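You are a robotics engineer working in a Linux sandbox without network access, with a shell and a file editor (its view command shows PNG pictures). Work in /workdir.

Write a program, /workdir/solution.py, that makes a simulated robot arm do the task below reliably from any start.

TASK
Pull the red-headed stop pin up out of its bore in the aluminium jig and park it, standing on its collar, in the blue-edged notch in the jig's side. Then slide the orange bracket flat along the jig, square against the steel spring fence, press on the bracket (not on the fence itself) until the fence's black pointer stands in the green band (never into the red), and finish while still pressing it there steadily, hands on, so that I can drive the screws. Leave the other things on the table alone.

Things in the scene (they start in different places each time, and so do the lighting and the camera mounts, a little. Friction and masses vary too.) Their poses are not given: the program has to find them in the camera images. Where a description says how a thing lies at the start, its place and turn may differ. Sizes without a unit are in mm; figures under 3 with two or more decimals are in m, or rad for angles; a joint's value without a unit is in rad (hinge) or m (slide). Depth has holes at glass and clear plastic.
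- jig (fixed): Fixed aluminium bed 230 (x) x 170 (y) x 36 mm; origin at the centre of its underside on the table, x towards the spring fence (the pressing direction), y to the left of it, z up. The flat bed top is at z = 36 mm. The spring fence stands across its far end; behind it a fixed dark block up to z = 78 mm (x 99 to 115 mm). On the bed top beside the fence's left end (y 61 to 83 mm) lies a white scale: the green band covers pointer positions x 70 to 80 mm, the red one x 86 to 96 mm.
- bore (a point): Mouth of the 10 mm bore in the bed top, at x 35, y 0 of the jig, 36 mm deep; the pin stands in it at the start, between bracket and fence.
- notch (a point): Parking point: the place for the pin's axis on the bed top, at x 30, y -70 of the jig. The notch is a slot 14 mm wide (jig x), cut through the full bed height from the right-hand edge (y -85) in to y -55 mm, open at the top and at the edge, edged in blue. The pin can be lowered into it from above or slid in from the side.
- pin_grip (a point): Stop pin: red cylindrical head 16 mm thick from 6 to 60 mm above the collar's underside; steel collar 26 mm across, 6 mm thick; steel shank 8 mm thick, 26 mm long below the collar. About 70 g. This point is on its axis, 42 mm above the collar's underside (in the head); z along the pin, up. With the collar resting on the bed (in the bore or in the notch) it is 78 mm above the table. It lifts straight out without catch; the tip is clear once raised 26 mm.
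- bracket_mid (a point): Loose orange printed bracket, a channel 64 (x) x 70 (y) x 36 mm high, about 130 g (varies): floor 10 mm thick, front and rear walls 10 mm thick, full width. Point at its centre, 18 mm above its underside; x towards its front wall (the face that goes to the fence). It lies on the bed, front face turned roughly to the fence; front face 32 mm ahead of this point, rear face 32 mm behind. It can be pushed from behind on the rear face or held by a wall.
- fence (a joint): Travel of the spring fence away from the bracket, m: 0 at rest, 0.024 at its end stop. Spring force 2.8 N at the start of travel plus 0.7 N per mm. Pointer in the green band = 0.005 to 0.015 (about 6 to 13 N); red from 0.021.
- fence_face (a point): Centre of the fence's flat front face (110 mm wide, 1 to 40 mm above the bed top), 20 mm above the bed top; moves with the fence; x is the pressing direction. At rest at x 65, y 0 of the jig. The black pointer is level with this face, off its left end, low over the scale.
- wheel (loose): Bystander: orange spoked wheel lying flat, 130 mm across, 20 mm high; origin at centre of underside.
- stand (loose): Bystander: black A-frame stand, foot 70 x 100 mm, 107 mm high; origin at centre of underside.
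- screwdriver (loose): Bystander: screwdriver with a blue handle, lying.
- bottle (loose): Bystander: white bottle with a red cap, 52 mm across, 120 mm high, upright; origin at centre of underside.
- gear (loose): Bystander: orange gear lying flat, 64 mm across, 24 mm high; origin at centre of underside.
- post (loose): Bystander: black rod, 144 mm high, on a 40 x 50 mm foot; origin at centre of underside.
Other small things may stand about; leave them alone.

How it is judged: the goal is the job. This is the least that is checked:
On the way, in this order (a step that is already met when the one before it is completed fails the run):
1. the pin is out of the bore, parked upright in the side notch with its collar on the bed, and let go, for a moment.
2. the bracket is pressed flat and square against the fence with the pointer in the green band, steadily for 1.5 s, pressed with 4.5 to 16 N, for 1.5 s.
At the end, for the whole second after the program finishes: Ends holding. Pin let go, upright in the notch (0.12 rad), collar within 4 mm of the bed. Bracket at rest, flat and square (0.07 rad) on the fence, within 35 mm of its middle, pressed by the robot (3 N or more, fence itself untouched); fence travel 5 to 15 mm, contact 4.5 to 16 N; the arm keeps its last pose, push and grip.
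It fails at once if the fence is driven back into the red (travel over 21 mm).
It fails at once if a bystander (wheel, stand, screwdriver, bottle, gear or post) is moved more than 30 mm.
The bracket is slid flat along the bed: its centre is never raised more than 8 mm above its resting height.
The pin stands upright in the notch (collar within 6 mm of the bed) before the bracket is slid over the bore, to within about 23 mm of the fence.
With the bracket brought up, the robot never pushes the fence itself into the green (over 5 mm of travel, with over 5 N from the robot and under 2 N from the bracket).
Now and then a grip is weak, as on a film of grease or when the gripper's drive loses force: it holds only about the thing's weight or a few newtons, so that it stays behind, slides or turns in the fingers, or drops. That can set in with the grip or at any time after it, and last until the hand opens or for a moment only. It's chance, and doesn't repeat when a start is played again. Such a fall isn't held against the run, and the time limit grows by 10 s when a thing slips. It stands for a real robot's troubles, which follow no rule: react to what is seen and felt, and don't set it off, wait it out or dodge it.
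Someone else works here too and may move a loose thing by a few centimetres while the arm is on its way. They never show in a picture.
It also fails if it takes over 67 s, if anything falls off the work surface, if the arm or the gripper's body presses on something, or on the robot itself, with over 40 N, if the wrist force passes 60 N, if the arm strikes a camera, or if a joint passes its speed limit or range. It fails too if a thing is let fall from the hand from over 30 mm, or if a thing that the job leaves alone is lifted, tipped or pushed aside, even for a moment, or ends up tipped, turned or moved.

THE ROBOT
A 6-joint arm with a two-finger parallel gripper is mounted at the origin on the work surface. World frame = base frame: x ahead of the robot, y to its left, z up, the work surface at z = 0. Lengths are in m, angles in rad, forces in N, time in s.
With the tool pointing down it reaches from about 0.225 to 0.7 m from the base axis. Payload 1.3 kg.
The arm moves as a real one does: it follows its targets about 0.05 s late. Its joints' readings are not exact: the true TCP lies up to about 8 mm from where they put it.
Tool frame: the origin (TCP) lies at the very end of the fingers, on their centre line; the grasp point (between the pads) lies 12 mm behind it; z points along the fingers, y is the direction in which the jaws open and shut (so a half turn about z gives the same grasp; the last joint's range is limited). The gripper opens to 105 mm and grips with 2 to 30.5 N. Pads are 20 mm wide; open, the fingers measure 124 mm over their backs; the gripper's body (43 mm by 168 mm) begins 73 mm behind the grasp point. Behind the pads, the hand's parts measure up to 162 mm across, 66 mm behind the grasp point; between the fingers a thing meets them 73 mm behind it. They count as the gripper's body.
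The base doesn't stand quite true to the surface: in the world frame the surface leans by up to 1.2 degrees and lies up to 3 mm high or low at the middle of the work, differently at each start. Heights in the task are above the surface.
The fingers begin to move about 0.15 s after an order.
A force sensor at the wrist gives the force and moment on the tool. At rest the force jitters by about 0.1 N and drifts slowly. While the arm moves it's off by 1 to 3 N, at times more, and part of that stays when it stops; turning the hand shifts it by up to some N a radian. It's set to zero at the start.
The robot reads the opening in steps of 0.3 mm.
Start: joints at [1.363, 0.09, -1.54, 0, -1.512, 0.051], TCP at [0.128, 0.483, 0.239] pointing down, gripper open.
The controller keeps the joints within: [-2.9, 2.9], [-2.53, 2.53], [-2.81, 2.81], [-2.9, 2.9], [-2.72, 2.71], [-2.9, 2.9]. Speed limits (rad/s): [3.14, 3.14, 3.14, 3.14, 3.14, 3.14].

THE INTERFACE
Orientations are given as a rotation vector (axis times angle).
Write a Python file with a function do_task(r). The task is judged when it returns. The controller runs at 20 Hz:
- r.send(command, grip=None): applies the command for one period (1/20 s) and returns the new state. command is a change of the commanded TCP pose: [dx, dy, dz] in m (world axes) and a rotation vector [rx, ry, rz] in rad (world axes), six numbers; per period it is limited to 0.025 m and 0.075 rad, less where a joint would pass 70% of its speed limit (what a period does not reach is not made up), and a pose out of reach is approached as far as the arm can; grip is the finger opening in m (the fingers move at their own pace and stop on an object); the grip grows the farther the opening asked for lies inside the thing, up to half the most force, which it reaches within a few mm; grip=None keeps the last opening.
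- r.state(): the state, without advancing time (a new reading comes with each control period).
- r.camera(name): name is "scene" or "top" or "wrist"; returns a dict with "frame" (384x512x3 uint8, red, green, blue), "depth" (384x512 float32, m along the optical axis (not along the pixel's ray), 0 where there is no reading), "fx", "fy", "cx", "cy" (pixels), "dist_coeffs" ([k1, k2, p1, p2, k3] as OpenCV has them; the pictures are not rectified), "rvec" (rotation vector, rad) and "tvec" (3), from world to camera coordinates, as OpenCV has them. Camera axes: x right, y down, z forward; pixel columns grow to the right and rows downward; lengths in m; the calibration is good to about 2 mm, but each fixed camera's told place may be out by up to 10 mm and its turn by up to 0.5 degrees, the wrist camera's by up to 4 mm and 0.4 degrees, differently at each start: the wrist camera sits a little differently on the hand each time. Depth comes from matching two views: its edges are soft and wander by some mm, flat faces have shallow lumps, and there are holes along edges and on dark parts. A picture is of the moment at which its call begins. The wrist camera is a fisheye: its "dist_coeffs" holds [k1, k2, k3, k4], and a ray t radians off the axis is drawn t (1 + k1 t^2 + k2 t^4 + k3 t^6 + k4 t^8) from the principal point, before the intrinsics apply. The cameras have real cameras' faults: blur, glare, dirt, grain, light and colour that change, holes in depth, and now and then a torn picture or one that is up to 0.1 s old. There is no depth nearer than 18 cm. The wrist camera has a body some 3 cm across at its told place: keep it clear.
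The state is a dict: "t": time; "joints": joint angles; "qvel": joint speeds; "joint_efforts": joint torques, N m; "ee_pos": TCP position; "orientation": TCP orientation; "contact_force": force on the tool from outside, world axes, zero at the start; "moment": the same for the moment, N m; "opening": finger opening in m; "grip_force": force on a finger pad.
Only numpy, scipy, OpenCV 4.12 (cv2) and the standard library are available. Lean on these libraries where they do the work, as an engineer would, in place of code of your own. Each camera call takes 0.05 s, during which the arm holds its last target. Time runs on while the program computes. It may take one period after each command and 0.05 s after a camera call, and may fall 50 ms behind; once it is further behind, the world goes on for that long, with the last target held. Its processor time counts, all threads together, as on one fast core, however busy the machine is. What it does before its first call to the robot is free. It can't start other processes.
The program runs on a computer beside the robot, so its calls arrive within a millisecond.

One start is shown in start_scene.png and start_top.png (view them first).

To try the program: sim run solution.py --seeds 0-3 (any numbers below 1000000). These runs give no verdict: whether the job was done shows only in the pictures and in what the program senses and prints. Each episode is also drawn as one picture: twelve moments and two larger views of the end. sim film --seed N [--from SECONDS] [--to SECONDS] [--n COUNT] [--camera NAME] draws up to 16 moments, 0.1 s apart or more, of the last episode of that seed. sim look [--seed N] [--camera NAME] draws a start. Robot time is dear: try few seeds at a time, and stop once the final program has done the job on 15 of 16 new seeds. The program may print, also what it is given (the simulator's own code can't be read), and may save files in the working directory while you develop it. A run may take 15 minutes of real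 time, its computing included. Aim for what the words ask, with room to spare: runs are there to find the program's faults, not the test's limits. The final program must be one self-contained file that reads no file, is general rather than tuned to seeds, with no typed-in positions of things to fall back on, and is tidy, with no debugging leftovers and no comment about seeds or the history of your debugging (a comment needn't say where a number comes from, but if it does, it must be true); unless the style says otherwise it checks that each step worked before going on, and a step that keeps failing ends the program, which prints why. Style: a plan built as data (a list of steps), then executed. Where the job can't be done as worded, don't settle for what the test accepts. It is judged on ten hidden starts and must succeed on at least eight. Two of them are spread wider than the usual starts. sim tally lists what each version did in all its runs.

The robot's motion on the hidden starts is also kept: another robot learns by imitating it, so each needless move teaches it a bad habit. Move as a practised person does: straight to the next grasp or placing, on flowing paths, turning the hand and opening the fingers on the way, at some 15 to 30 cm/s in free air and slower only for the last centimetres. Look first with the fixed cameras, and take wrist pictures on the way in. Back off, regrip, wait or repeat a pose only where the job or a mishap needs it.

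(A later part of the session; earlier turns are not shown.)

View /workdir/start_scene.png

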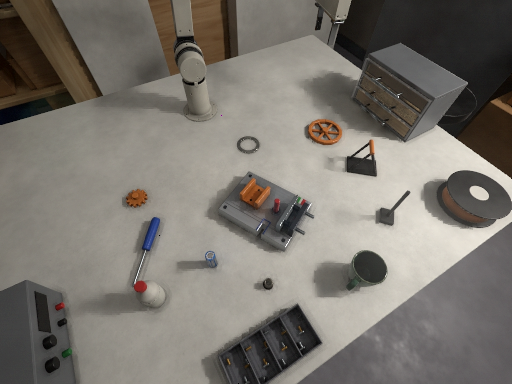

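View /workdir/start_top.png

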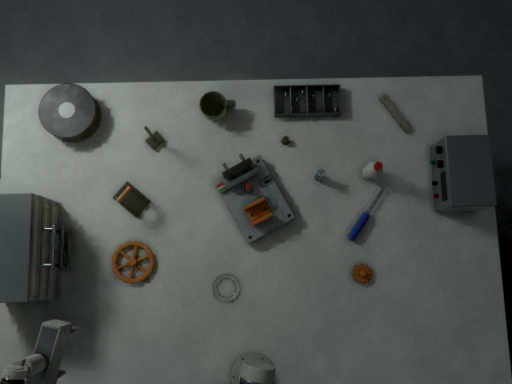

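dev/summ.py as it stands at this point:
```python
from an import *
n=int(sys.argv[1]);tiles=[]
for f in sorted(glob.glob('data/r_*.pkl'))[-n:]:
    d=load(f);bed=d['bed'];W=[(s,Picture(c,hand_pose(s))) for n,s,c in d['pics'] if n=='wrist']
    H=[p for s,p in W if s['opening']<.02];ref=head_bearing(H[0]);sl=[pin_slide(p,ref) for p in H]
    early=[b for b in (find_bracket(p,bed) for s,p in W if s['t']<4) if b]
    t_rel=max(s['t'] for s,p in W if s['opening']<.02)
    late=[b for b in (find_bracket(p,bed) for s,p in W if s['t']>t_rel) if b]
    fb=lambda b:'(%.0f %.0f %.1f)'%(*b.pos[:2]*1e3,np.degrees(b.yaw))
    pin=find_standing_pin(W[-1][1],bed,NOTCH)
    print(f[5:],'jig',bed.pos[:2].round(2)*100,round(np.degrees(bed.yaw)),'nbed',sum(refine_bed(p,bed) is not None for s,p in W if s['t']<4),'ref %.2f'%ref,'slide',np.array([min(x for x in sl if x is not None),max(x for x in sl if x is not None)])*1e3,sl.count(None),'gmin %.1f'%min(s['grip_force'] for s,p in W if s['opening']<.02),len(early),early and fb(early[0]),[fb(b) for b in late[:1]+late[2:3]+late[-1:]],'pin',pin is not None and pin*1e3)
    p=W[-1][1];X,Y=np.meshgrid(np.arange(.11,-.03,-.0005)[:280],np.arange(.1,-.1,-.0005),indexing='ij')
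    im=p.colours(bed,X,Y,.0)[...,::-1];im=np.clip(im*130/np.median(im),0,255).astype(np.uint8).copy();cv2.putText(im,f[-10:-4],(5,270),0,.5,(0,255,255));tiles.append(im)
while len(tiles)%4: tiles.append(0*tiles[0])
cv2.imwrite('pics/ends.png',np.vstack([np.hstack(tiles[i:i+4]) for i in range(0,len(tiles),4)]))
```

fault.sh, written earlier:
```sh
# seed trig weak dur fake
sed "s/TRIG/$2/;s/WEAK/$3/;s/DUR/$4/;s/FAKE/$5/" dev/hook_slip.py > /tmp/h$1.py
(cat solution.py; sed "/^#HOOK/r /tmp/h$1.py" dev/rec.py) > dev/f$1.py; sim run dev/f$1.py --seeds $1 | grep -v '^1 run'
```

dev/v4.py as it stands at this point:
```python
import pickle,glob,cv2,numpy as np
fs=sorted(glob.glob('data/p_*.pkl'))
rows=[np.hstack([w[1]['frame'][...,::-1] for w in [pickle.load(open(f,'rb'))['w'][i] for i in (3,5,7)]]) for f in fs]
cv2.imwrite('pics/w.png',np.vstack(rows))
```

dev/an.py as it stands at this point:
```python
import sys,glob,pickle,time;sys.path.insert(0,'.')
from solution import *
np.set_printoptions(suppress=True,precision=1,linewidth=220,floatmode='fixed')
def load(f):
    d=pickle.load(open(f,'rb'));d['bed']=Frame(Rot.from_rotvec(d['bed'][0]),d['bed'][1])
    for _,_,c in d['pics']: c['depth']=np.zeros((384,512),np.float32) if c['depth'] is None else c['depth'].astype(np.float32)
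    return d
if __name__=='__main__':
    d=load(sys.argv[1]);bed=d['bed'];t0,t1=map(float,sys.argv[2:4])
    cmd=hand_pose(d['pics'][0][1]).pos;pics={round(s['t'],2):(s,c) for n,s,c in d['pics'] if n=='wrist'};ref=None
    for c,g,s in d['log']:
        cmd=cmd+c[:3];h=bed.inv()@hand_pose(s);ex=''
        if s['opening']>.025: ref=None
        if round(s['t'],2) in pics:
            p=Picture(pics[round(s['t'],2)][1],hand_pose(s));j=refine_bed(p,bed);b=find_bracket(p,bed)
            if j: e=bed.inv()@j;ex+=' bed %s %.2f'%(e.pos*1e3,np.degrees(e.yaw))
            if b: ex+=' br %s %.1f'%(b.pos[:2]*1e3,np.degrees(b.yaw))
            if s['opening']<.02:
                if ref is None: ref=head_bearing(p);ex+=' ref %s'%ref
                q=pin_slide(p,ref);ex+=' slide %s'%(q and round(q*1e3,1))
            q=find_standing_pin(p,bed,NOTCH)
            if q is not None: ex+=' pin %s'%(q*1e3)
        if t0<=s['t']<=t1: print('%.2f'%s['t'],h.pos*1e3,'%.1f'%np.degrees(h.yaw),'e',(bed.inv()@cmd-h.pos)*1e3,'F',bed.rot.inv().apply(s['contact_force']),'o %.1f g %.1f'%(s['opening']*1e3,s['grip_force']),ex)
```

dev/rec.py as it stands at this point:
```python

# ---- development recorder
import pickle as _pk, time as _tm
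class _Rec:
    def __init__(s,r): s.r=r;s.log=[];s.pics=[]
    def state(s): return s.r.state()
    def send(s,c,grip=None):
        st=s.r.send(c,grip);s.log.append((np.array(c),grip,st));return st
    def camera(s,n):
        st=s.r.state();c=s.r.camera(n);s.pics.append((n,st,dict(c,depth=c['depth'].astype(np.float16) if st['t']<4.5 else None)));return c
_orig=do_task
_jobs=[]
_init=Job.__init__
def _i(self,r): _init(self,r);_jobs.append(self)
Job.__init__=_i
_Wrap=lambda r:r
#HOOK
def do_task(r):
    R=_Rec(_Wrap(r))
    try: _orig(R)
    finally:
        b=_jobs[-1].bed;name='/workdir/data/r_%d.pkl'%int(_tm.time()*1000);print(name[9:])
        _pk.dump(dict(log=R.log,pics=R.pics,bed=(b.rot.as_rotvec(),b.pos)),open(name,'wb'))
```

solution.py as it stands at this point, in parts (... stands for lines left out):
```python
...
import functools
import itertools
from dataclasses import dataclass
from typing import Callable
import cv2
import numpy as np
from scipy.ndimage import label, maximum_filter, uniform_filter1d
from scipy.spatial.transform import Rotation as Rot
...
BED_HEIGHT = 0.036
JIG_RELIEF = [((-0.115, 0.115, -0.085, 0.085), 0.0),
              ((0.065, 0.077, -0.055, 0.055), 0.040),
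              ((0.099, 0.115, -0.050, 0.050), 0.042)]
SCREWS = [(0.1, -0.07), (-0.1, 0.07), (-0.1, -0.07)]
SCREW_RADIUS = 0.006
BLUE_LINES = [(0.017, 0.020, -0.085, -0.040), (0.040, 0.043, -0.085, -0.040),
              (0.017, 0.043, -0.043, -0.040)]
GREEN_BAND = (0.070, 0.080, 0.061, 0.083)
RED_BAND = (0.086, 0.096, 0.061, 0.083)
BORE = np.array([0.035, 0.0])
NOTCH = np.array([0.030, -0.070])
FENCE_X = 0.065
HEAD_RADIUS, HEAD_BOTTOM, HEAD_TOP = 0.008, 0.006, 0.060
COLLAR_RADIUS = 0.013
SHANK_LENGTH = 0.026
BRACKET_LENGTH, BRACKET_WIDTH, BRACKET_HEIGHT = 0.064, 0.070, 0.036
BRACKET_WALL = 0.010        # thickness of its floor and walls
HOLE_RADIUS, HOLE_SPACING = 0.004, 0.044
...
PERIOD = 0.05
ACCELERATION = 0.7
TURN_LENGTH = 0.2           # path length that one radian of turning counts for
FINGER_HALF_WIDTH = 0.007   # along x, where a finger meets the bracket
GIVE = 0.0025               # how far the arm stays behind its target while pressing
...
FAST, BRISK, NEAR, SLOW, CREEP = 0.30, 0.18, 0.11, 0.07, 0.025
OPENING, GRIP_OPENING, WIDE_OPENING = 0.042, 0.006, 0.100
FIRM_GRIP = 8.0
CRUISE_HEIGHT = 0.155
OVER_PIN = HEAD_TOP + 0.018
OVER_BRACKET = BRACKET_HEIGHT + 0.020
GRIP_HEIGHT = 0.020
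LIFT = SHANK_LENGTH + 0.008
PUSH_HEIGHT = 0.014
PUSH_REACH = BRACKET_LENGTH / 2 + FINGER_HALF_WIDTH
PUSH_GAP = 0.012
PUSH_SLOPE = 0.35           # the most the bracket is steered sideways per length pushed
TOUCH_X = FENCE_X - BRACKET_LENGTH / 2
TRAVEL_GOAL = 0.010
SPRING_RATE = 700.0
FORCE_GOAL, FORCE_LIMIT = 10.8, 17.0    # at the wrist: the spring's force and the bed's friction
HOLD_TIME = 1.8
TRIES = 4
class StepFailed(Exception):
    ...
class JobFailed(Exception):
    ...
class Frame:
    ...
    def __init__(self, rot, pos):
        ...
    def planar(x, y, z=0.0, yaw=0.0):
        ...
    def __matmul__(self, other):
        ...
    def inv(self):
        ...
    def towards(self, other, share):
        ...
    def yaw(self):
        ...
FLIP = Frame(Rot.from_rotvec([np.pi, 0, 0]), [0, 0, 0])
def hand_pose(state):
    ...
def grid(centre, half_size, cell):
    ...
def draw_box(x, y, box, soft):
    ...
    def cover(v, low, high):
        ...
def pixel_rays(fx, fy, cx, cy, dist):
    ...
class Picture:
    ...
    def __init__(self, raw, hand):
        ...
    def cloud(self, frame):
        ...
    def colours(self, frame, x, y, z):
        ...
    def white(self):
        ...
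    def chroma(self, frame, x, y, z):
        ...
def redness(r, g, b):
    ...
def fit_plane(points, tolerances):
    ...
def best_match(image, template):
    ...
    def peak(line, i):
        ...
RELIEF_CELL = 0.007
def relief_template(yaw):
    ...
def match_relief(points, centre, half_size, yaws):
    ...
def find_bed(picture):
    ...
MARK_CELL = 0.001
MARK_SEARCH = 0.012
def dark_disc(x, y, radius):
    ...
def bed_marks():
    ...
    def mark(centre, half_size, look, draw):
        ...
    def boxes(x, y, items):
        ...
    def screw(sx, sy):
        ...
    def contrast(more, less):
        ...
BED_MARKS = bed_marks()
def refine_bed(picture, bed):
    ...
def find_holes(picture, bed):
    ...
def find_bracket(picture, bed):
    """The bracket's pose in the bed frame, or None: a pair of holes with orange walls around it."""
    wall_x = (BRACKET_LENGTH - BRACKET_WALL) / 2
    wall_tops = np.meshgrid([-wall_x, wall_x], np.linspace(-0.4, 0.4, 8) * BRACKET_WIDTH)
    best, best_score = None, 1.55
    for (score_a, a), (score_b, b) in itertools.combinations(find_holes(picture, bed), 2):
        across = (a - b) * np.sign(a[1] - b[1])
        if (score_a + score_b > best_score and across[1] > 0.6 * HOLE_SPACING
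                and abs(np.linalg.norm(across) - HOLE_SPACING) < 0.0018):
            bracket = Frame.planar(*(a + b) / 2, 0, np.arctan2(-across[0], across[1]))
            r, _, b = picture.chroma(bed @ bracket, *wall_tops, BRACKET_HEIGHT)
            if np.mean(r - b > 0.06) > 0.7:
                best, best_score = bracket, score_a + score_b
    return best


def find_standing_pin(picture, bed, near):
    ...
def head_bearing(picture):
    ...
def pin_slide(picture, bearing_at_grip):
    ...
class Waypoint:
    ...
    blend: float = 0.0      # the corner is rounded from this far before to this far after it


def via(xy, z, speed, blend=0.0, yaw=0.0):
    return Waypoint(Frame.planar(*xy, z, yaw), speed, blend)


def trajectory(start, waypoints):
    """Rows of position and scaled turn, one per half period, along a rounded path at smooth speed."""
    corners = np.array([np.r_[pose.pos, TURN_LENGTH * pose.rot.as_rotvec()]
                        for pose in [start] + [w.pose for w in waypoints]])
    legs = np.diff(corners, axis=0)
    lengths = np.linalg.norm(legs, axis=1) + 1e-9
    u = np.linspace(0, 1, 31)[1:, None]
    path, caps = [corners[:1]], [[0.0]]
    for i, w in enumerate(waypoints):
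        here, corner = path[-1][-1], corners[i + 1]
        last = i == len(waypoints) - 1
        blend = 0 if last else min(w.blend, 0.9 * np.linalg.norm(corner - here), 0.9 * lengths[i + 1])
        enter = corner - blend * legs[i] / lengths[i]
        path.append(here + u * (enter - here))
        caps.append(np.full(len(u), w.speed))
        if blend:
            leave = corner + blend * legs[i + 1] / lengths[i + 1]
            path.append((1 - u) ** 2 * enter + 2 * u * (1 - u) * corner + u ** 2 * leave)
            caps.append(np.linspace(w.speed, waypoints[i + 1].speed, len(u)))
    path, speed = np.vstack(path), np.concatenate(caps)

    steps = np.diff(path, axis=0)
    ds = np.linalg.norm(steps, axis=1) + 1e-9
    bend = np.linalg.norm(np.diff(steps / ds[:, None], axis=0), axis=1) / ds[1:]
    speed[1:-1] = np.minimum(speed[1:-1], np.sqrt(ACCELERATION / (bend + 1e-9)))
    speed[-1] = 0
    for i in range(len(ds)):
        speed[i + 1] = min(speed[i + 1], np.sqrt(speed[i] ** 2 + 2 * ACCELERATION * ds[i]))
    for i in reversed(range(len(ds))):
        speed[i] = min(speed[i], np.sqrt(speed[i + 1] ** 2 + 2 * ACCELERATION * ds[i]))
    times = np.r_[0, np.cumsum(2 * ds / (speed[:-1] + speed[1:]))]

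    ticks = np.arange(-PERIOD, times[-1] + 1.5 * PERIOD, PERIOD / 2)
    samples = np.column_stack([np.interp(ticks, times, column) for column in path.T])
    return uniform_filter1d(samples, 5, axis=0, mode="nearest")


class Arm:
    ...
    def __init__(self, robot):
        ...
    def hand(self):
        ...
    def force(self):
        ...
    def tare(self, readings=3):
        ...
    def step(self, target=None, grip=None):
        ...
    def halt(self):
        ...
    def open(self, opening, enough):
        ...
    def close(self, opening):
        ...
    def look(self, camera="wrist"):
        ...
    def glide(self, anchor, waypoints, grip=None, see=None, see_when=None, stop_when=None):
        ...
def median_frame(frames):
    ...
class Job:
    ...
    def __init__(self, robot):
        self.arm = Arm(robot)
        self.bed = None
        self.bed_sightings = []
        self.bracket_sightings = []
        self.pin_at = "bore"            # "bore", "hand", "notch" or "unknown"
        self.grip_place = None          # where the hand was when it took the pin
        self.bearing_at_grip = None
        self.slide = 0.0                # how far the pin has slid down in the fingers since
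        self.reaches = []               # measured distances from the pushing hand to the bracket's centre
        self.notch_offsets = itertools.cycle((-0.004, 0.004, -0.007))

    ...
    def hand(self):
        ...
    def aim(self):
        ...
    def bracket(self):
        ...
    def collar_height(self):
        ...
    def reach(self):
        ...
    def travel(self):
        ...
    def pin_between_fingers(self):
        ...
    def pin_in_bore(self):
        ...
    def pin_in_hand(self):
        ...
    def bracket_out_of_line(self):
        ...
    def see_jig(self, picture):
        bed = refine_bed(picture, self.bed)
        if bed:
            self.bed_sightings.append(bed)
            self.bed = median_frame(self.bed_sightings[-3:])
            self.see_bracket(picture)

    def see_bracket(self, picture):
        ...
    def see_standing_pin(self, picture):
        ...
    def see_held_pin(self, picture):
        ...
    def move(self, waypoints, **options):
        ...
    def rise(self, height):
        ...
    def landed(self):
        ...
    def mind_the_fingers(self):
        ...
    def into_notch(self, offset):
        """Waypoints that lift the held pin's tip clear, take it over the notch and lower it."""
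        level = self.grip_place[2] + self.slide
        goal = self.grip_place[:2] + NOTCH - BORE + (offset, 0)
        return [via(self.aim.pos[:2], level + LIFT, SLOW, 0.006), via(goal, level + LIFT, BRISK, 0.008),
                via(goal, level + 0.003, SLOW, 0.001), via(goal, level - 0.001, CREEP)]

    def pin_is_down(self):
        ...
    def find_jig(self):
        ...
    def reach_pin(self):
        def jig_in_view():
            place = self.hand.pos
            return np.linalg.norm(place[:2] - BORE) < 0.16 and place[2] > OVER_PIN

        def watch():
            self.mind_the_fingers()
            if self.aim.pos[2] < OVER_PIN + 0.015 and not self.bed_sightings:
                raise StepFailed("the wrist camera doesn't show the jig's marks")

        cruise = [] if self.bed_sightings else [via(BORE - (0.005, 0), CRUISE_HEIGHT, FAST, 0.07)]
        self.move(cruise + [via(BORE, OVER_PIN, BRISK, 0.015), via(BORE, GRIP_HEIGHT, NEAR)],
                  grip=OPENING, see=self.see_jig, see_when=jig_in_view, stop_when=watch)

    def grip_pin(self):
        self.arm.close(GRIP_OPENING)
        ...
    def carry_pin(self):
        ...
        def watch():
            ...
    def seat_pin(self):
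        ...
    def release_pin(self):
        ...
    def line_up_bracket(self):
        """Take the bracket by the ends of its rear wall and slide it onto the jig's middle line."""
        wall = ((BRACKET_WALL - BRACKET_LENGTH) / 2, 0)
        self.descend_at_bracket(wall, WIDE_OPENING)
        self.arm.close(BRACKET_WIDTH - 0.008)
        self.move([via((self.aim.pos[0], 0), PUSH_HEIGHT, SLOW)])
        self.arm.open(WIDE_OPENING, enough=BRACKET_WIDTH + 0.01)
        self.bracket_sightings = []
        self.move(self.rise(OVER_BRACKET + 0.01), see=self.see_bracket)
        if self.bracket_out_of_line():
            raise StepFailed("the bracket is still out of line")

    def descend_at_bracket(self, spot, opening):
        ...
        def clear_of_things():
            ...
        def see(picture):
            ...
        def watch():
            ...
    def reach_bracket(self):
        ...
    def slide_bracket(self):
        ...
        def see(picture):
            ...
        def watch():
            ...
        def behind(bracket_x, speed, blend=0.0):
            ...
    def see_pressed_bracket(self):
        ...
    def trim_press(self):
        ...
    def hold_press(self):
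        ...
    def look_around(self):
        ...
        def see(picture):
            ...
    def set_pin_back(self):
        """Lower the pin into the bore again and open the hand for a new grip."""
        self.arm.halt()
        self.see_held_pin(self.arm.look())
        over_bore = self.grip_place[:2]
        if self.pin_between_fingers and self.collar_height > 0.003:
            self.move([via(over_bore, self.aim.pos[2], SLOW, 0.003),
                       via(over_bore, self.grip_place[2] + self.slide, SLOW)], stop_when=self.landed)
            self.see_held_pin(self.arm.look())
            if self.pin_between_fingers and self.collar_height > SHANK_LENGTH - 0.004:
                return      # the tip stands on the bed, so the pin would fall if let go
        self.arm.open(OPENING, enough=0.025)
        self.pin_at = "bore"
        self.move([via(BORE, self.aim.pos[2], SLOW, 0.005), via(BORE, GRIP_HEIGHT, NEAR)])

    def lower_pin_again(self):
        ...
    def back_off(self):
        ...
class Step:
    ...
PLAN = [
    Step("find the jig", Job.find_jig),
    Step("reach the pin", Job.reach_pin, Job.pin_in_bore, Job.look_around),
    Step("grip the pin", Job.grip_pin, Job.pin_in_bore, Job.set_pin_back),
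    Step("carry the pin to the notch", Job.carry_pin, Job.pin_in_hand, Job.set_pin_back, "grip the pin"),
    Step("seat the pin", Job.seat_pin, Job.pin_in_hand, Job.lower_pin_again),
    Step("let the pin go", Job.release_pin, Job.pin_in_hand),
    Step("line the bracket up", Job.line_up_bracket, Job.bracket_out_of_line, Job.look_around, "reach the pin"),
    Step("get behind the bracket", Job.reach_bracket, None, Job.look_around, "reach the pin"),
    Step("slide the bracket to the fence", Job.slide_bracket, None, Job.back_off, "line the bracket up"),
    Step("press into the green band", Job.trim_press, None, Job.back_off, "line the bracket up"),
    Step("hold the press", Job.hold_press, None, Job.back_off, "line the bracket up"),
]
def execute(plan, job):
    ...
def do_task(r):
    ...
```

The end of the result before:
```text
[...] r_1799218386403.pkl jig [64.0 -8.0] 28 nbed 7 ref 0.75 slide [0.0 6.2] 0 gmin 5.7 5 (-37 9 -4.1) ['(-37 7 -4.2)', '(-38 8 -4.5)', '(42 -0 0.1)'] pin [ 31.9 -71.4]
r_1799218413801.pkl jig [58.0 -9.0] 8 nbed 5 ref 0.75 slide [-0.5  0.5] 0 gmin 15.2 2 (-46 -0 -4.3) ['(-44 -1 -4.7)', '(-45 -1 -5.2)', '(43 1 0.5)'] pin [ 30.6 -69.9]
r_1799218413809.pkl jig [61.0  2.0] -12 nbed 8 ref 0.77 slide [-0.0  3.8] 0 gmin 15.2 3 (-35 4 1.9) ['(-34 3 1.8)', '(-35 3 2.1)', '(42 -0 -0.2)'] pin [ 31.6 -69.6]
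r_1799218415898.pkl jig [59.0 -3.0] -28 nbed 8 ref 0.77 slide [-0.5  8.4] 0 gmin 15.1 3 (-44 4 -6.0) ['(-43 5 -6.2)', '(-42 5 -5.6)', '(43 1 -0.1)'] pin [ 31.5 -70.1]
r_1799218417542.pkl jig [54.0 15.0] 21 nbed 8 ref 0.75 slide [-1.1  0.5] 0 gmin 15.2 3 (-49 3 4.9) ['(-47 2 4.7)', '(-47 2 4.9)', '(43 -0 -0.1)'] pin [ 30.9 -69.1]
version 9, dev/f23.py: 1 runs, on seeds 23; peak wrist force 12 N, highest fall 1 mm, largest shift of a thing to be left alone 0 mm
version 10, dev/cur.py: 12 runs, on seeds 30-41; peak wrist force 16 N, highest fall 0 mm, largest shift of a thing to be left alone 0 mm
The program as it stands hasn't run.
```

```bash
cd /workdir; python dev/an.py data/r_1799218383272.pkl 3.8 7 | cut -c1-150; echo;  python dev/an.py data/r_1799218386403.pkl 4.4 6.6 | cut -c1-150; echo; python dev/an.py data/r_1799218415898.pkl 4.3 6.6 | cut -c1-150
cat > dev/v14.py <<'E'
from an import *
rows=[]
for f in ('data/r_1799218356126.pkl','data/r_1799218413801.pkl'):
    d=load(f);W=[Picture(c,hand_pose(s)) for n,s,c in d['pics'] if n=='wrist']
    rows.append(np.hstack([cv2.resize(p.rgb[40:340,150:400,::-1],None,fx=1.5,fy=1.5) for p in W[:4]]))
    for p in W[:8]: print(refine_bed(p,d['bed']) is not None,[(round(s,2),q*1e3) for s,q in find_holes(p,d['bed'])])
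cv2.imwrite('pics/w.png',np.vstack(rows))
E
python dev/v14.py | sed 's/array//g'
```

View /workdir/pics/w.png

```text
3.80 [34.7 -0.0 19.6] -0.0 e [0.3 0.0 0.4] F [ 0.6  0.6 -0.3] o 42.0 g 0.0 
3.85 [34.7  0.0 19.6] -0.0 e [ 0.3 -0.0  0.4] F [ 0.4  0.5 -0.6] o 42.0 g 0.0 
3.90 [34.7  0.0 19.6] -0.0 e [ 0.3 -0.0  0.4] F [ 0.4  0.6 -0.7] o 36.9 g 0.0 
3.95 [34.7  0.0 19.6] -0.0 e [ 0.3 -0.0  0.4] F [ 0.4  0.6 -0.5] o 27.9 g 0.0 
4.00 [34.7 -0.0 19.6] -0.0 e [0.3 0.0 0.4] F [ 0.5 -0.0 -0.5] o 17.2 g 0.0 
4.05 [34.7 -0.2 19.7] 0.0 e [0.3 0.2 0.3] F [ 0.6 -0.5 -0.7] o 15.5 g 15.2 
4.10 [34.7 -0.2 19.7] 0.0 e [0.3 0.1 0.3] F [ 0.6 -0.6 -0.6] o 15.5 g 15.2  ref 0.7570441391631556 slide 0.0
4.20 [34.7 -0.2 19.7] 0.0 e [0.3 0.1 0.6] F [ 0.5 -0.4 -0.3] o 15.5 g 15.2 
4.25 [34.7 -0.2 19.6] 0.0 e [0.3 0.1 1.7] F [ 0.5 -0.1 -0.5] o 15.8 g 3.6 
4.30 [34.7 -0.2 19.7] 0.0 e [-0.0 -0.0 -0.0] F [ 0.5 -0.0 -0.3] o 15.8 g 1.7  slide 0.0
4.40 [34.7 -0.2 19.7] 0.0 e [-0.0 -0.0 -0.0] F [ 0.4 -0.1 -0.4] o 15.8 g 1.5 
4.45 [34.7 -0.2 19.6] 0.0 e [-0.0 -0.0  0.0] F [ 0.4 -0.1 -0.2] o 15.8 g 1.5 
4.50 [34.8 -0.2 19.6] 0.0 e [-0.1 -0.0  0.0] F [ 0.2 -0.1 -0.4] o 15.8 g 1.5 
4.55 [34.8 -0.2 19.6] 0.0 e [-0.1 -0.1  0.0] F [ 0.5  0.5 -0.6] o 20.9 g 0.0 
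4.60 [34.8 -0.1 19.6] 0.0 e [-0.1 -0.1  0.0] F [ 0.3  0.8 -0.5] o 29.9 g 0.0 
4.65 [34.8 -0.1 19.6] 0.0 e [-0.0 -0.1  0.1] F [ 0.5  0.7 -0.6] o 37.8 g 0.0 
4.70 [34.8 -0.1 19.6] 0.0 e [0.1 0.0 0.2] F [ 0.4  0.6 -0.5] o 40.6 g 0.0 
4.75 [34.8 -0.1 19.6] 0.0 e [0.2 0.1 0.4] F [ 0.4  0.4 -0.6] o 41.5 g 0.0 
4.80 [34.8 -0.0 19.6] 0.0 e [0.2 0.0 0.4] F [ 0.4  0.8 -0.5] o 41.7 g 0.0 
4.85 [34.8 -0.0 19.6] 0.0 e [0.2 0.0 0.4] F [ 0.4  0.6 -0.5] o 42.0 g 0.0 
4.90 [34.8 -0.0 19.6] 0.0 e [0.2 0.0 0.4] F [ 0.4  0.4 -0.7] o 42.0 g 0.0 
4.95 [34.8 -0.0 19.6] -0.0 e [0.2 0.0 0.4] F [ 0.3  0.6 -0.5] o 42.0 g 0.0 
5.00 [34.8 -0.0 19.6] -0.0 e [0.2 0.0 0.4] F [ 0.4  0.6 -0.7] o 36.9 g 0.0 
5.05 [34.8 -0.0 19.6] -0.0 e [0.2 0.0 0.4] F [ 0.4  0.4 -0.4] o 27.9 g 0.0 
5.10 [34.8 -0.0 19.6] 0.0 e [0.2 0.0 0.4] F [ 0.5  0.6 -0.1] o 17.2 g 1.0 
5.15 [34.9 -0.1 19.7] -0.0 e [0.1 0.1 0.3] F [ 0.6 -1.3 -0.3] o 15.5 g 15.2 
5.20 [34.9 -0.1 19.6] -0.0 e [ 0.1 -0.2  0.4] F [ 0.5 -1.3 -0.2] o 15.5 g 15.2  ref 0.7570588616397779 slide 0.0
5.30 [34.9 -0.1 19.6] -0.0 e [ 0.1 -0.2  0.6] F [ 0.5 -1.3 -0.3] o 15.5 g 15.2 
5.35 [34.6 -0.1 19.7] -0.0 e [ 0.4 -0.2  1.7] F [ 0.9 -1.1 -0.6] o 15.8 g 5.8 
5.40 [34.5 -0.0 20.1] -0.0 e [ 0.1 -0.0 -0.4] F [ 0.7 -0.7 -0.1] o 15.8 g 4.8  slide 0.5
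5.50 [34.6 -0.1 20.1] -0.0 e [-0.0 -0.0 -0.4] F [ 0.6 -0.9 -0.2] o 15.8 g 4.7 
5.55 [34.7 -0.1 20.1] -0.0 e [-0.1 -0.0 -0.4] F [ 0.5 -1.0 -0.3] o 15.8 g 4.7 
5.60 [34.8 -0.1 20.1] -0.0 e [-0.2 -0.0 -0.4] F [ 0.5 -0.8 -0.3] o 15.8 g 4.7 
5.65 [34.8  0.1 20.1] -0.0 e [-0.2 -0.2 -0.4] F [ 0.6  0.2 -0.3] o 20.9 g 0.0 
5.70 [35.0  0.1 20.3] -0.0 e [-0.4 -0.2 -0.6] F [0.8 0.3 0.0] o 29.9 g 0.0 
5.75 [35.0  0.1 20.4] -0.0 e [-0.3 -0.2 -0.7] F [ 0.4  0.5 -0.1] o 37.8 g 0.0 
5.80 [35.0  0.1 20.4] -0.0 e [-0.1 -0.1 -0.5] F [ 0.5  0.4 -0.2] o 40.6 g 0.0 
5.85 [35.0  0.1 20.4] -0.0 e [-0.0 -0.1 -0.4] F [ 0.6  0.3 -0.2] o 41.5 g 0.0 
5.90 [35.0  0.1 20.4] -0.0 e [-0.0 -0.1 -0.4] F [0.5 0.5 0.1] o 41.7 g 0.0 
5.95 [35.0  0.1 20.4] -0.0 e [ 0.0 -0.1 -0.4] F [0.4 0.2 0.1] o 42.0 g 0.0 
6.00 [35.0  0.1 20.4] -0.0 e [ 0.0 -0.1 -0.4] F [0.5 0.4 0.0] o 42.0 g 0.0 
6.05 [35.0  0.1 20.4] -0.0 e [-0.0 -0.1 -0.4] F [ 0.3  0.3 -0.0] o 42.0 g 0.0 
6.10 [35.0  0.1 20.4] -0.0 e [ 0.0 -0.1 -0.4] F [ 0.3  0.5 -0.1] o 36.9 g 0.0 
6.15 [35.0  0.1 20.4] -0.0 e [ 0.0 -0.1 -0.4] F [ 0.6  0.4 -0.0] o 27.9 g 0.0 
6.20 [35.0  0.1 20.4] -0.0 e [-0.0 -0.1 -0.4] F [ 0.3 -1.7  0.8] o 17.2 g 0.4 
6.25 [35.0 -0.0 20.4] -0.0 e [-0.0 -0.3 -0.4] F [ 0.5 -1.4 -0.1] o 15.5 g 15.2 
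6.30 [35.0 -0.0 20.4] 0.0 e [-0.0 -0.6 -0.4] F [ 0.6 -1.4  0.1] o 15.5 g 15.2  ref 0.7532404903239163 slide 0.0
6.40 [35.0  0.0 20.4] 0.0 e [-0.0 -0.6 -0.2] F [ 0.6 -1.5  0.1] o 15.5 g 15.2 
6.45 [35.0  0.0 20.4] 0.0 e [ 0.0 -0.6  0.9] F [ 1.0 -1.5 -0.2] o 15.5 g 15.2 
6.50 [34.2 -0.1 20.7] 0.0 e [ 0.8 -0.5  4.6] F [ 2.6 -2.0 -2.3] o 15.5 g 15.2  slide -0.0
6.60 [33.7 -0.2 24.6] 0.0 e [ 1.3 -0.3  5.9] F [ 3.3 -1.2 -2.5] o 15.5 g 15.2 
6.65 [33.6 -0.3 28.7] 0.0 e [ 1.4 -0.3  7.0] F [ 2.3 -0.8 -2.2] o 15.5 g 15.2  slide -0.0
6.75 [34.3 -0.2 36.9] 0.0 e [ 0.7 -0.4  4.1] F [ 0.2  0.4 -1.3] o 15.5 g 15.2 
6.80 [33.9 -0.2 40.5] 0.0 e [ 1.1 -0.4  5.7] F [ 1.1 -0.1 -1.8] o 15.5 g 15.2  slide -0.0
6.90 [34.8 -0.3 47.9] 0.1 e [ 0.1 -1.3  3.1] F [ 0.3  1.4 -1.8] o 15.5 g 15.2 
6.95 [34.2 -1.3 50.8] 0.1 e [ 0.4 -3.8  2.7] F [-0.1  1.7 -1.1] o 15.5 g 15.2  slide 1.1

4.40 [35.2  0.7 20.4] -0.0 e [-0.2 -0.7 -0.4] F [-1.1  0.8  0.1] o 27.9 g 0.0 
4.45 [35.2  0.7 20.4] -0.0 e [-0.2 -0.7 -0.4] F [-1.2  1.0  0.0] o 17.2 g 0.0 
4.50 [35.2  0.7 20.4] -0.0 e [-0.2 -0.7 -0.4] F [-1.3  0.8  0.1] o 15.5 g 15.2 
4.55 [35.2  0.7 20.4] -0.0 e [-0.2 -0.7 -0.4] F [-1.1  1.1  0.1] o 15.5 g 15.2  ref 0.7532529293079882 slide 0.0
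4.65 [35.2  0.7 20.4] -0.0 e [-0.2 -0.7 -0.2] F [-1.1  1.1  0.1] o 15.5 g 15.2 
4.70 [35.2  0.7 20.4] -0.0 e [-0.2 -0.7  0.9] F [-1.2  1.0  0.1] o 15.5 g 15.2 
4.75 [34.7  1.1 20.4] -0.0 e [ 0.3 -1.1  4.8] F [-1.4  0.4 -0.2] o 15.5 g 15.3  slide 0.5
4.85 [34.2  1.3 22.5] -0.0 e [ 0.8 -1.3  8.0] F [ 0.3 -2.2 -2.8] o 15.5 g 15.3 
4.90 [33.5  1.8 26.4] 0.0 e [ 1.5 -1.8  9.3] F [-0.7 -0.7 -1.0] o 15.8 g 5.7  slide 3.9
5.00 [34.5  1.3 35.6] 0.0 e [ 0.5 -1.5  5.4] F [-1.5 -0.3 -2.0] o 15.5 g 15.2 
5.05 [34.3  1.6 39.7] 0.0 e [ 0.7 -1.7  6.6] F [-1.7 -1.2 -1.7] o 15.5 g 15.2  slide 5.6
5.15 [35.5  1.0 47.3] 0.0 e [-0.6  0.3 -2.4] F [-3.1  0.8 -0.4] o 15.5 g 15.2  slide 6.2
5.25 [35.5  1.0 47.7] 0.0 e [-0.5  0.1 -2.9] F [-3.1  0.7 -0.6] o 15.5 g 15.2 
5.30 [35.6  0.9 47.7] 0.0 e [-0.6 -0.4 -3.3] F [-3.3  1.1 -0.7] o 15.5 g 15.2 
5.35 [35.8  0.8 47.7] 0.0 e [-0.8 -0.7 -4.8] F [-3.8  1.3 -0.6] o 15.5 g 15.2 
5.40 [36.4  0.4 47.6] 0.0 e [-1.4 -0.4 -7.4] F [-4.0  1.1 -0.1] o 15.5 g 15.2 
5.45 [37.0  0.1 46.4] 0.0 e [-2.0 -0.1 -9.6] F [-3.6  1.5  0.8] o 15.5 g 15.2 
5.50 [37.0  0.0 43.4] 0.0 e [ -2.0  -0.0 -10.1] F [-4.2  1.2  0.6] o 15.5 g 15.3 
5.55 [36.7  0.1 39.0] 0.0 e [-1.7 -0.1 -9.0] F [-4.0  1.0 -0.1] o 15.5 g 15.2 
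5.60 [36.4  0.2 34.5] 0.0 e [-1.4 -0.2 -6.9] F [-3.2  0.3 -0.2] o 15.5 g 15.2 
5.65 [36.1  0.3 31.0] 0.0 e [-1.1 -0.3 -4.5] F [-1.8  0.3 -0.4] o 15.5 g 15.2 
5.70 [35.9  0.4 29.0] 0.0 e [-0.9 -0.4 -2.8] F [-1.4  1.1 -0.5] o 15.5 g 15.2 
5.75 [35.9  0.4 28.3] 0.0 e [-0.9 -0.4 -2.1] F [-1.8  0.8 -0.5] o 15.5 g 15.2  slide 6.2
5.85 [35.9  0.4 28.1] 0.0 e [-0.9 -0.4 -2.0] F [-1.7  0.9 -0.3] o 15.5 g 15.2 
5.90 [35.9  0.4 28.1] 0.0 e [-0.9 -0.4 -1.9] F [-1.8  0.9 -0.3] o 15.5 g 15.2 
5.95 [35.9  0.4 28.0] 0.0 e [-0.9 -0.4 -1.8] F [-1.7  1.0 -0.4] o 15.5 g 15.2 
6.00 [36.0  0.4 28.1] 0.0 e [-1.0 -0.4 -1.9] F [-0.7  0.9  0.1] o 20.6 g 0.0 
6.05 [35.9  0.4 28.0] 0.0 e [-0.9 -0.4 -1.8] F [-1.0  1.0 -0.3] o 29.6 g 0.0 
6.10 [36.0  0.4 28.0] 0.0 e [-1.0 -0.4 -2.1] F [-0.9  1.0 -0.1] o 37.5 g 0.0 
6.15 [36.0  0.3 27.9] 0.0 e [-1.0 -0.3 -3.0] F [-0.8  0.9  0.2] o 40.3 g 0.0 
6.20 [36.3  0.1 27.2] 0.0 e [-1.3 -0.1 -4.3] F [-1.1  0.8 -0.2] o 41.5 g 0.0 
6.25 [36.4  0.0 25.5] 0.0 e [-1.4 -0.0 -4.5] F [-0.6  0.8  0.3] o 41.7 g 0.0 
6.30 [36.1  0.2 23.3] 0.0 e [-1.1 -0.2 -3.1] F [-0.8  0.5 -0.3] o 42.0 g 0.0 
6.35 [35.6  0.4 21.6] -0.0 e [-0.6 -0.4 -1.6] F [-0.8  1.0 -0.4] o 42.0 g 0.0 
6.40 [35.4  0.6 20.9] -0.0 e [-0.4 -0.6 -0.9] F [-0.8  0.7 -0.3] o 42.0 g 0.0 
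6.45 [35.5  0.5 21.0] -0.0 e [-0.5 -0.5 -1.0] F [-0.8  0.6  0.3] o 42.0 g 0.0 
6.50 [35.5  0.5 20.9] -0.0 e [-0.5 -0.5 -0.9] F [-0.8  0.7  0.0] o 42.0 g 0.0 
6.55 [35.5  0.5 21.0] -0.0 e [-0.5 -0.5 -1.0] F [-0.7  0.6  0.2] o 36.9 g 0.0 
6.60 [35.5  0.5 21.0] -0.0 e [-0.5 -0.5 -1.0] F [-0.6  0.5  0.1] o 27.9 g 0.0 

4.30 [34.7 -0.2 19.5] -0.0 e [0.3 0.2 0.5] F [ 0.6 -0.2  0.1] o 42.0 g 0.0 
4.35 [34.7 -0.2 19.5] -0.0 e [0.3 0.2 0.5] F [ 0.5 -0.4  0.2] o 36.9 g 0.0 
4.40 [34.7 -0.2 19.5] -0.0 e [0.3 0.2 0.5] F [ 0.8 -0.3  0.1] o 27.9 g 0.0 
4.45 [34.9 -0.6 19.6] -0.0 e [0.1 0.6 0.4] F [-0.6 -3.9  4.5] o 17.2 g 2.4 
4.50 [35.2 -1.7 19.4] -0.0 e [-0.2  1.2  0.6] F [ 0.1 -4.0 -0.1] o 15.8 g 15.1 
4.55 [35.1 -1.8 19.4] -0.0 e [-0.1  0.7  0.6] F [ 0.3 -3.4  1.2] o 15.8 g 15.1 
4.60 [35.1 -1.8 19.4] -0.1 e [-0.1  0.2  0.6] F [ 0.6 -2.9  1.6] o 15.8 g 15.1 
4.65 [35.1 -1.8 19.4] -0.0 e [-0.1 -0.1  0.6] F [ 0.4 -3.1  2.6] o 15.5 g 15.1 
4.70 [35.2 -1.9 19.3] -0.0 e [-0.2 -0.5  0.7] F [-0.1 -2.6  3.6] o 15.5 g 15.1 
4.75 [35.2 -2.0 19.3] 0.0 e [-0.2 -0.7  0.7] F [-0.0 -2.0  3.4] o 15.5 g 15.1  ref 0.7684583291423323 slide 0.0
4.85 [35.1 -2.0 19.3] 0.0 e [-0.1 -0.7  1.0] F [ 0.9 -1.2  1.6] o 15.5 g 15.1 
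4.90 [34.9 -2.0 19.3] 0.0 e [ 0.0 -0.7  2.0] F [ 0.8 -1.0  0.0] o 15.5 g 15.1 
4.95 [34.4 -2.2 19.8] 0.0 e [ 0.6 -0.5  5.5] F [ 1.2 -0.6 -2.3] o 15.5 g 15.1  slide 0.0
5.05 [33.5 -2.9 23.3] 0.0 e [1.5 0.2 7.2] F [ 3.5  0.0 -2.3] o 15.5 g 15.1 
5.10 [33.2 -3.2 27.1] 0.0 e [1.8 0.5 8.7] F [ 4.1  0.3 -2.1] o 15.5 g 15.2  slide -0.5
5.20 [33.5 -3.1 35.7] 0.0 e [1.5 0.4 5.3] F [ 0.8 -0.3 -1.2] o 15.5 g 15.2 
5.25 [33.3 -3.2 39.5] 0.0 e [1.7 0.4 6.8] F [ 1.3  0.0 -1.0] o 15.5 g 15.2  slide 0.0
5.35 [34.3 -2.8 47.4] 0.0 e [ 0.7 -0.9  3.6] F [ 0.9  0.0 -0.1] o 15.8 g 5.4 
5.40 [33.9 -3.8 50.4] 0.1 e [ 0.7 -3.4  3.1] F [ 0.1  0.4 -1.3] o 15.5 g 15.3  slide 6.1
5.50 [35.5 -7.5 55.8] 0.1 e [-1.3 -7.0 -1.8] F [ 1.7  1.2 -1.5] o 15.5 g 15.3 
5.55 [ 35.3 -13.6  56.6] 0.2 e [ -1.9 -12.0  -2.6] F [ 0.5  1.0 -1.0] o 15.5 g 15.3  slide 6.6
5.65 [ 34.1 -28.1  56.1] 0.0 e [ -1.7 -10.8  -2.1] F [0.8 1.9 0.5] o 15.5 g 15.3 
5.70 [ 33.2 -38.2  55.6] 0.1 e [ -1.7 -13.6  -1.6] F [-0.9 -0.3 -0.7] o 15.5 g 15.3  slide 6.6
5.80 [ 31.8 -55.0  55.3] -0.1 e [-1.1 -7.3 -1.4] F [ 0.2  1.7 -1.0] o 15.5 g 15.3 
5.85 [ 31.5 -62.0  55.2] 0.0 e [-1.3 -6.8 -2.4] F [-0.2  0.2 -0.2] o 15.5 g 15.2  slide 7.8
5.95 [ 30.8 -70.4  53.4] -0.1 e [-0.8 -1.5 -4.3] F [0.4 0.3 0.4] o 15.5 g 15.2 
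6.00 [ 31.2 -71.8  50.8] -0.1 e [-1.2 -0.9 -7.1] F [ 0.3  0.1 -0.3] o 15.5 g 15.2  slide 7.8
6.10 [ 30.8 -72.6  46.4] -0.0 e [-0.8 -0.1 -7.9] F [ 0.0 -0.2  0.3] o 15.5 g 15.2 
6.15 [ 31.7 -72.3  43.0] -0.0 e [-1.7 -0.4 -9.7] F [ 0.7  0.1 -0.2] o 15.5 g 15.2  slide 8.4
6.25 [ 30.4 -72.7  34.3] -0.0 e [-0.4  0.0 -6.3] F [-0.4 -0.8 -0.2] o 15.5 g 15.2 
6.30 [ 30.9 -72.6  30.2] -0.0 e [-0.9 -0.1 -6.7] F [ 0.3 -0.1 -0.9] o 15.5 g 15.3  slide 8.4 pin [ 29.0 -67.5]
6.40 [ 31.2 -72.6  26.3] -0.0 e [-1.2 -0.1 -5.4] F [-1.5 -0.3 12.2] o 15.5 g 15.2 
6.45 [ 31.7 -72.5  26.4] -0.0 e [-0.5 -0.1 -0.0] F [-0.5 -0.5  7.9] o 15.5 g 15.2  slide 8.4 pin [ 31.9 -68.2]
6.55 [ 31.0 -72.8  26.5] 0.0 e [ 0.3  0.2 -0.2] F [1.3 0.0 2.7] o 15.5 g 15.2 
6.60 [ 30.9 -72.8  26.5] 0.0 e [ 0.3  0.2 -0.2] F [1.2 0.2 2.8] o 15.5 g 15.2 
True [(0.62, ([-69.8, -15.1])), (0.74, ([-48.2, -12.5])), (0.6, ([-71.7,   3.7])), (0.63, ([-72.9,  15.2])), (0.8, ([-52.9,  30.7]))]
True [(0.76, ([-48.0, -12.7])), (0.64, ([-69.2, -12.1])), (0.61, ([-71.5,  -0.1])), (0.62, ([-73.9,  20.4])), (0.61, ([-74.5,  27.7])), (0.76, ([-52.4,  30.8]))]
True [(0.77, ([-47.9, -12.4])), (0.6, ([-73.9,  28.4])), (0.76, ([-52.2,  30.8]))]
True [(0.63, ([-71.9,  12.1])), (0.8, ([-52.6,  31.1]))]
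True [(0.63, ([-73.2,  -0.1])), (0.62, ([-73.7,  14.1])), (0.86, ([-53.3,  30.8])), (0.62, ([-49.3,  61.7]))]
True [(0.63, ([-49.2, -11.7])), (0.61, ([-71.0,  -8.6])), (0.65, ([-77.0,  24.2])), (0.89, ([-53.9,  30.6]))]
True [(0.61, ([-49.4, -11.8])), (0.62, ([-70.0,  -8.8])), (0.68, ([-32.7,   1.9])), (0.63, ([-74.1,  16.1])), (0.89, ([-54.0,  30.7]))]
True [(0.72, ([-31.9,   4.3])), (0.61, ([-50.8,   7.1])), (0.62, ([-75.4,  25.2])), (0.89, ([-54.9,  30.8])), (0.69, ([-55.6,  72.3])), (0.62, ([-42.0,  72.2]))]
False [(0.78, ([-47.1, -22.2])), (0.62, ([-69.9, -16.8])), (0.64, ([-66.0,  15.6])), (0.91, ([-43.9,  21.8])), (0.64, ([-65.2,  27.0]))]
False [(0.78, ([-47.0, -22.0])), (0.65, ([-69.1, -13.9])), (0.91, ([-43.8,  22.1]))]
True [(0.82, ([-47.0, -21.9])), (0.61, ([-69.7, -16.3]))]
True [(0.62, ([-39.7,   7.5])), (0.64, ([-65.0,  14.4])), (0.91, ([-43.7,  22.1]))]
True [(0.63, ([-41.7,   3.2])), (0.63, ([-66.8,   6.5])), (0.61, ([-66.8,  15.0])), (0.91, ([-43.7,  22.2])), (0.63, ([-27.8,  73.8])), (0.64, ([-46.5,  85.5]))]
True [(0.66, ([-43.0,  -0.7])), (0.93, ([-43.4,  21.9])), (0.6, ([-65.2,  22.9])), (0.63, ([-17.3,  64.2])), (0.61, ([-49.6,  84.1]))]
True [(0.64, ([-68.0,  -8.7])), (0.62, ([-45.3,  -9.2])), (0.6, ([-68.7,   0.1])), (0.62, ([-44.0,   1.6])), (0.63, ([-66.5,  16.7])), (0.93, ([-43.5,  21.8])), (0.73, ([-68.1,  78.6])), (0.68, ([-54.6,  79.1])), (0.7, ([-41.1,  78.6]))]
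False [(0.68, ([ 0.1, 28.9]))]
```

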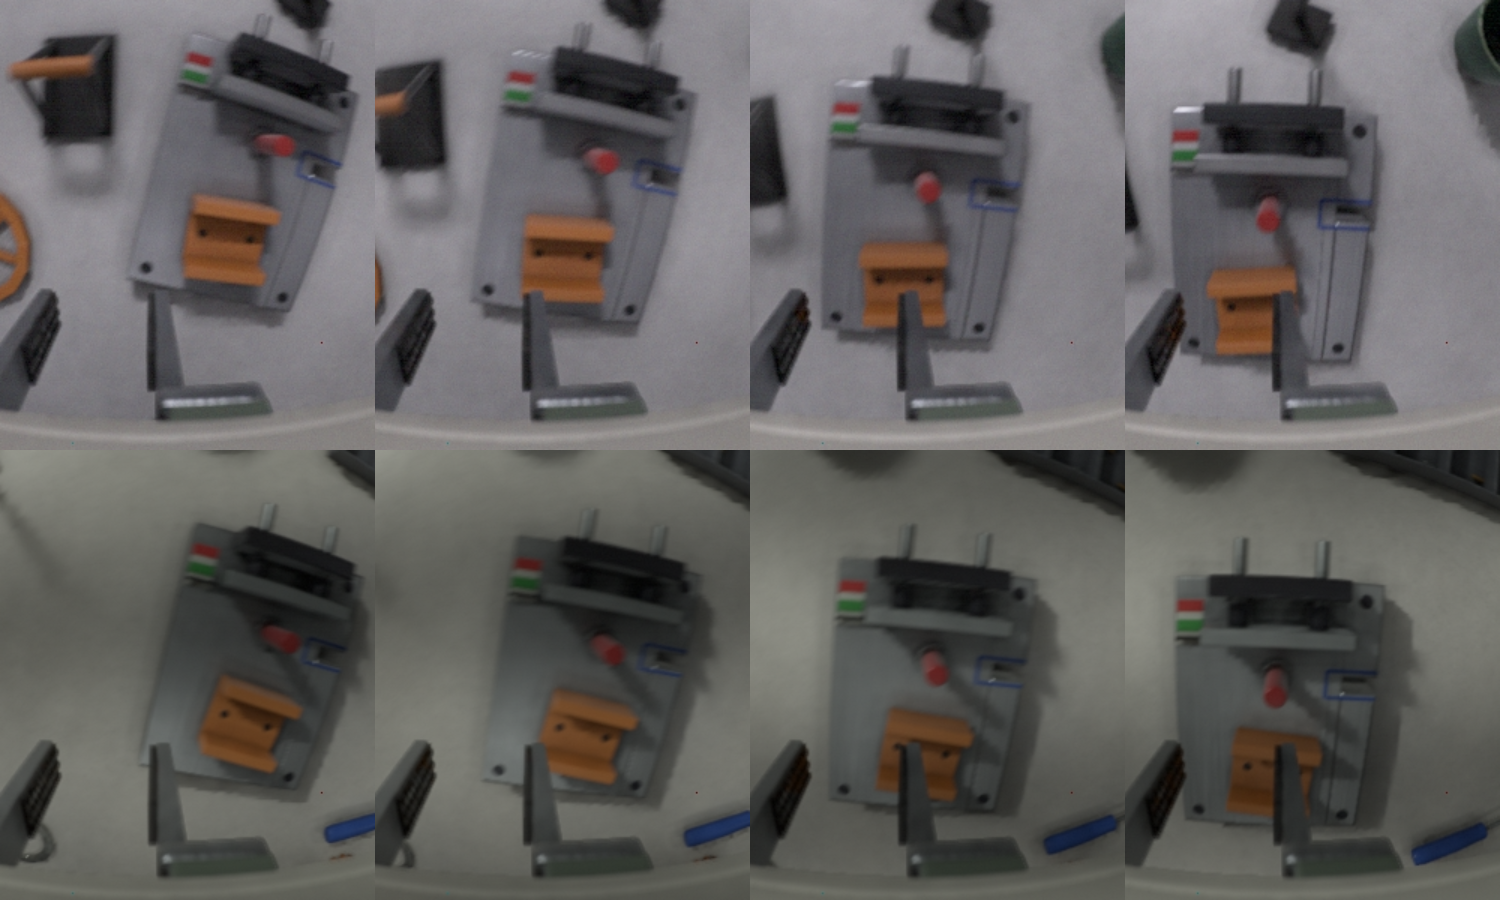

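```bash
cd /workdir; python - <<'E'
s=open('solution.py').read()
def rep(a,b):
    global s
    assert a in s,a
    s=s.replace(a,b)
rep("None, 1.55","None, 1.45")
rep("TRIES = 4","TRIES = 5")
rep("LIFT = SHANK_LENGTH + 0.008\n","LIFT = SHANK_LENGTH + 0.008\nPIN_YAW = -np.arctan2(*(BORE - NOTCH))  # the jaws face along the way from the bore to the notch\n")
rep('''def trajectory(''','''def pin_via(xy, z, speed, blend=0.0):
    return via(xy, z, speed, blend, PIN_YAW)


def trajectory(''')
rep("[via(self.aim.pos[:2], level + LIFT, SLOW, 0.006), via(goal, level + LIFT, BRISK, 0.008),\n                via(goal, level + 0.003, SLOW, 0.001), via(goal, level - 0.001, CREEP)]",
"[pin_via(self.aim.pos[:2], level + LIFT, SLOW, 0.006), pin_via(goal, level + LIFT, BRISK, 0.008),\n                pin_via(goal, level + 0.003, SLOW, 0.001), pin_via(goal, level - 0.001, CREEP)]")
rep("[via(BORE - (0.005","[pin_via(BORE - (0.005")
rep("[via(BORE, OVER_PIN, BRISK, 0.015), via(BORE","[pin_via(BORE, OVER_PIN, BRISK, 0.015), pin_via(BORE")
rep("via(over_bore","pin_via(over_bore")
rep("[via(BORE, self.aim.pos[2], SLOW, 0.005), via(BORE","[pin_via(BORE, self.aim.pos[2], SLOW, 0.005), pin_via(BORE")
rep('''        bed = refine_bed(picture, self.bed)
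        if bed:
            self.bed_sightings.append(bed)
            self.bed = median_frame(self.bed_sightings[-3:])
            self.see_bracket(picture)
''','''        """Refine the bed's pose and, once that is known, look for the bracket on it."""
        bed = refine_bed(picture, self.bed)
        if bed:
            self.bed_sightings.append(bed)
            self.bed = median_frame(self.bed_sightings[-3:])
        self.unread.append(picture)
        while self.bed_sightings and self.unread:
            self.see_bracket(self.unread.pop(0))
''')
rep("        self.bracket_sightings = []\n        self.pin_at","        self.bracket_sightings = []\n        self.unread = []                # pictures not yet searched for the bracket\n        self.pin_at")
rep("- BORE) < 0.16","- BORE) < 0.18")
open('solution.py','w').write(s)
E
cat > dev/hook_move.py <<'E'
def _displace(job):
    job.descend_at_bracket((-.027,0),WIDE_OPENING);job.arm.close(.062)
    job.move([Waypoint(Frame.planar(*GOAL)@Frame.planar(-.027,0,PUSH_HEIGHT),SLOW)])
    job.arm.open(.1,.09);job.move(job.rise(.09)+[via(NOTCH,.09,BRISK)],grip=OPENING);print('displaced',round(job.arm.state['t'],1))
    job.bracket_sightings=job.bracket_sightings[:3]
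PLAN.insert(6,Step('displace',_displace))
E
cat > dev/move.sh <<'E'
sed "s/GOAL/$2/" dev/hook_move.py > /tmp/h$1.py
(cat solution.py; sed "/^#HOOK/r /tmp/h$1.py" dev/rec.py) > dev/f$1.py; sim run dev/f$1.py --seeds $1 | grep -v '^1 run'
E
sed -i 's/d\[1\]<-.003/d[1]<-.003/' dev/fault.sh; sed -i "s/s.pics.append((n,st,dict(c,/s.pics.append((n,st,dict(c,frame=cv2.imencode('.png',c['frame'])[1],/" dev/rec.py
python - <<'E'
s=open('/workdir/dev/an.py').read()
s=s.replace("    return d\n","    for _,_,c in d['pics']:\n        if c['frame'].ndim<3: c['frame']=cv2.imdecode(c['frame'],1)\n    return d\n");open('/workdir/dev/an.py','w').write(s)
s=open('/workdir/dev/rec.py').read()
s=s.replace("frame=cv2.imencode('.png',c['frame'])[1],","").replace("pics=R.pics,","pics=[(n,st,dict(c,frame=cv2.imencode('.png',c['frame'])[1])) for n,st,c in R.pics],");open('/workdir/dev/rec.py','w').write(s)
E
sh dev/fault.sh 21 'd[2]>.022' 0.0160 99 True;  sh dev/move.sh 24 '(-.04,-.036,0,.2)'; sh dev/move.sh 25 '(-.03,.025,0,-.3)'; python dev/summ.py 3
```

```text
seed 21: ran (13.52 s, 0.33 s of it while the program computed)
  peaks (forces smoothed over 0.04 s; joint_speed as a share of its limit): {'wrist_N': 11.79, 'joint_speed': 0.22}
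  printed:
    fault on 4.85
    fault off 6.15
    Holding the bracket: fence travel 9.3 mm, 9.5 N at the wrist.
    data/r_1799218506944.pkl
seed 21 drawn, picture: /workdir/pics/film_43_21.png
seed 24: ran (15.24 s, 0.29 s of it while the program computed)
  peaks (forces smoothed over 0.04 s; joint_speed as a share of its limit): {'wrist_N': 8.53, 'joint_speed': 0.32}
  printed:
    displaced 11.4
    12.5 s, get behind the bracket: the bracket is out of sight; trying again.
    13.7 s, displace: the bracket hasn't been seen; trying again.
    13.7 s, displace: the bracket hasn't been seen; trying again.
    13.7 s, displace: the bracket hasn't been seen; trying again.
    13.7 s, displace: the bracket hasn't been seen; trying again.
    Giving up: 'displace' failed 5 times: the bracket hasn't been seen.
    data/r_1799218536213.pkl
seed 24 drawn, picture: /workdir/pics/film_44_24.png
seed 25: ran (24.21 s, 0.36 s of it while the program computed)
  peaks (forces smoothed over 0.04 s; joint_speed as a share of its limit): {'wrist_N': 6.97, 'joint_speed': 0.4}
  printed:
    5.0 s, carry the pin to the notch: the pin slips before it is out of the bore; trying again.
    displaced 14.3
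    15.2 s, get behind the bracket: the bracket has been moved; trying again.
    displaced 20.2
    21.3 s, get behind the bracket: the bracket is out of sight; trying again.
    22.6 s, displace: the bracket hasn't been seen; trying again.
    22.6 s, displace: the bracket hasn't been seen; trying again.
    22.6 s, displace: the bracket hasn't been seen; trying again.
    22.6 s, displace: the bracket hasn't been seen; trying again.
    Giving up: 'displace' failed 5 times: the bracket hasn't been seen.
    data/r_1799218597396.pkl
seed 25 drawn, picture: /workdir/pics/film_45_25.png
r_1799218506944.pkl jig [57.0 10.0] -26 nbed 8 ref 0.76 slide [ 0.0 33.2] 0 gmin 15.0 4 (-34 4 2.1) ['(-34 4 1.7)', '(-34 4 2.3)', '(42 2 -0.0)'] pin [ 31.6 -68.9]
r_1799218536213.pkl jig [49.0  6.0] 0 nbed 8 ref 0.76 slide [-0.5  0.5] 0 gmin 15.0 4 (-42 8 -1.4) ['(-39 5 -1.5)', '(-39 6 -2.0)', '(-40 6 -1.6)'] pin [ 29.8 -68.6]
r_1799218597396.pkl jig [58.0 -4.0] -8 nbed 8 ref 0.75 slide [-0.5 16.6] 0 gmin 9.1 5 (-53 -5 6.7) ['(-51 -6 6.0)', '(-51 -6 6.9)', '(-102 33 -2.0)'] pin [ 31.0 -69.3]
```

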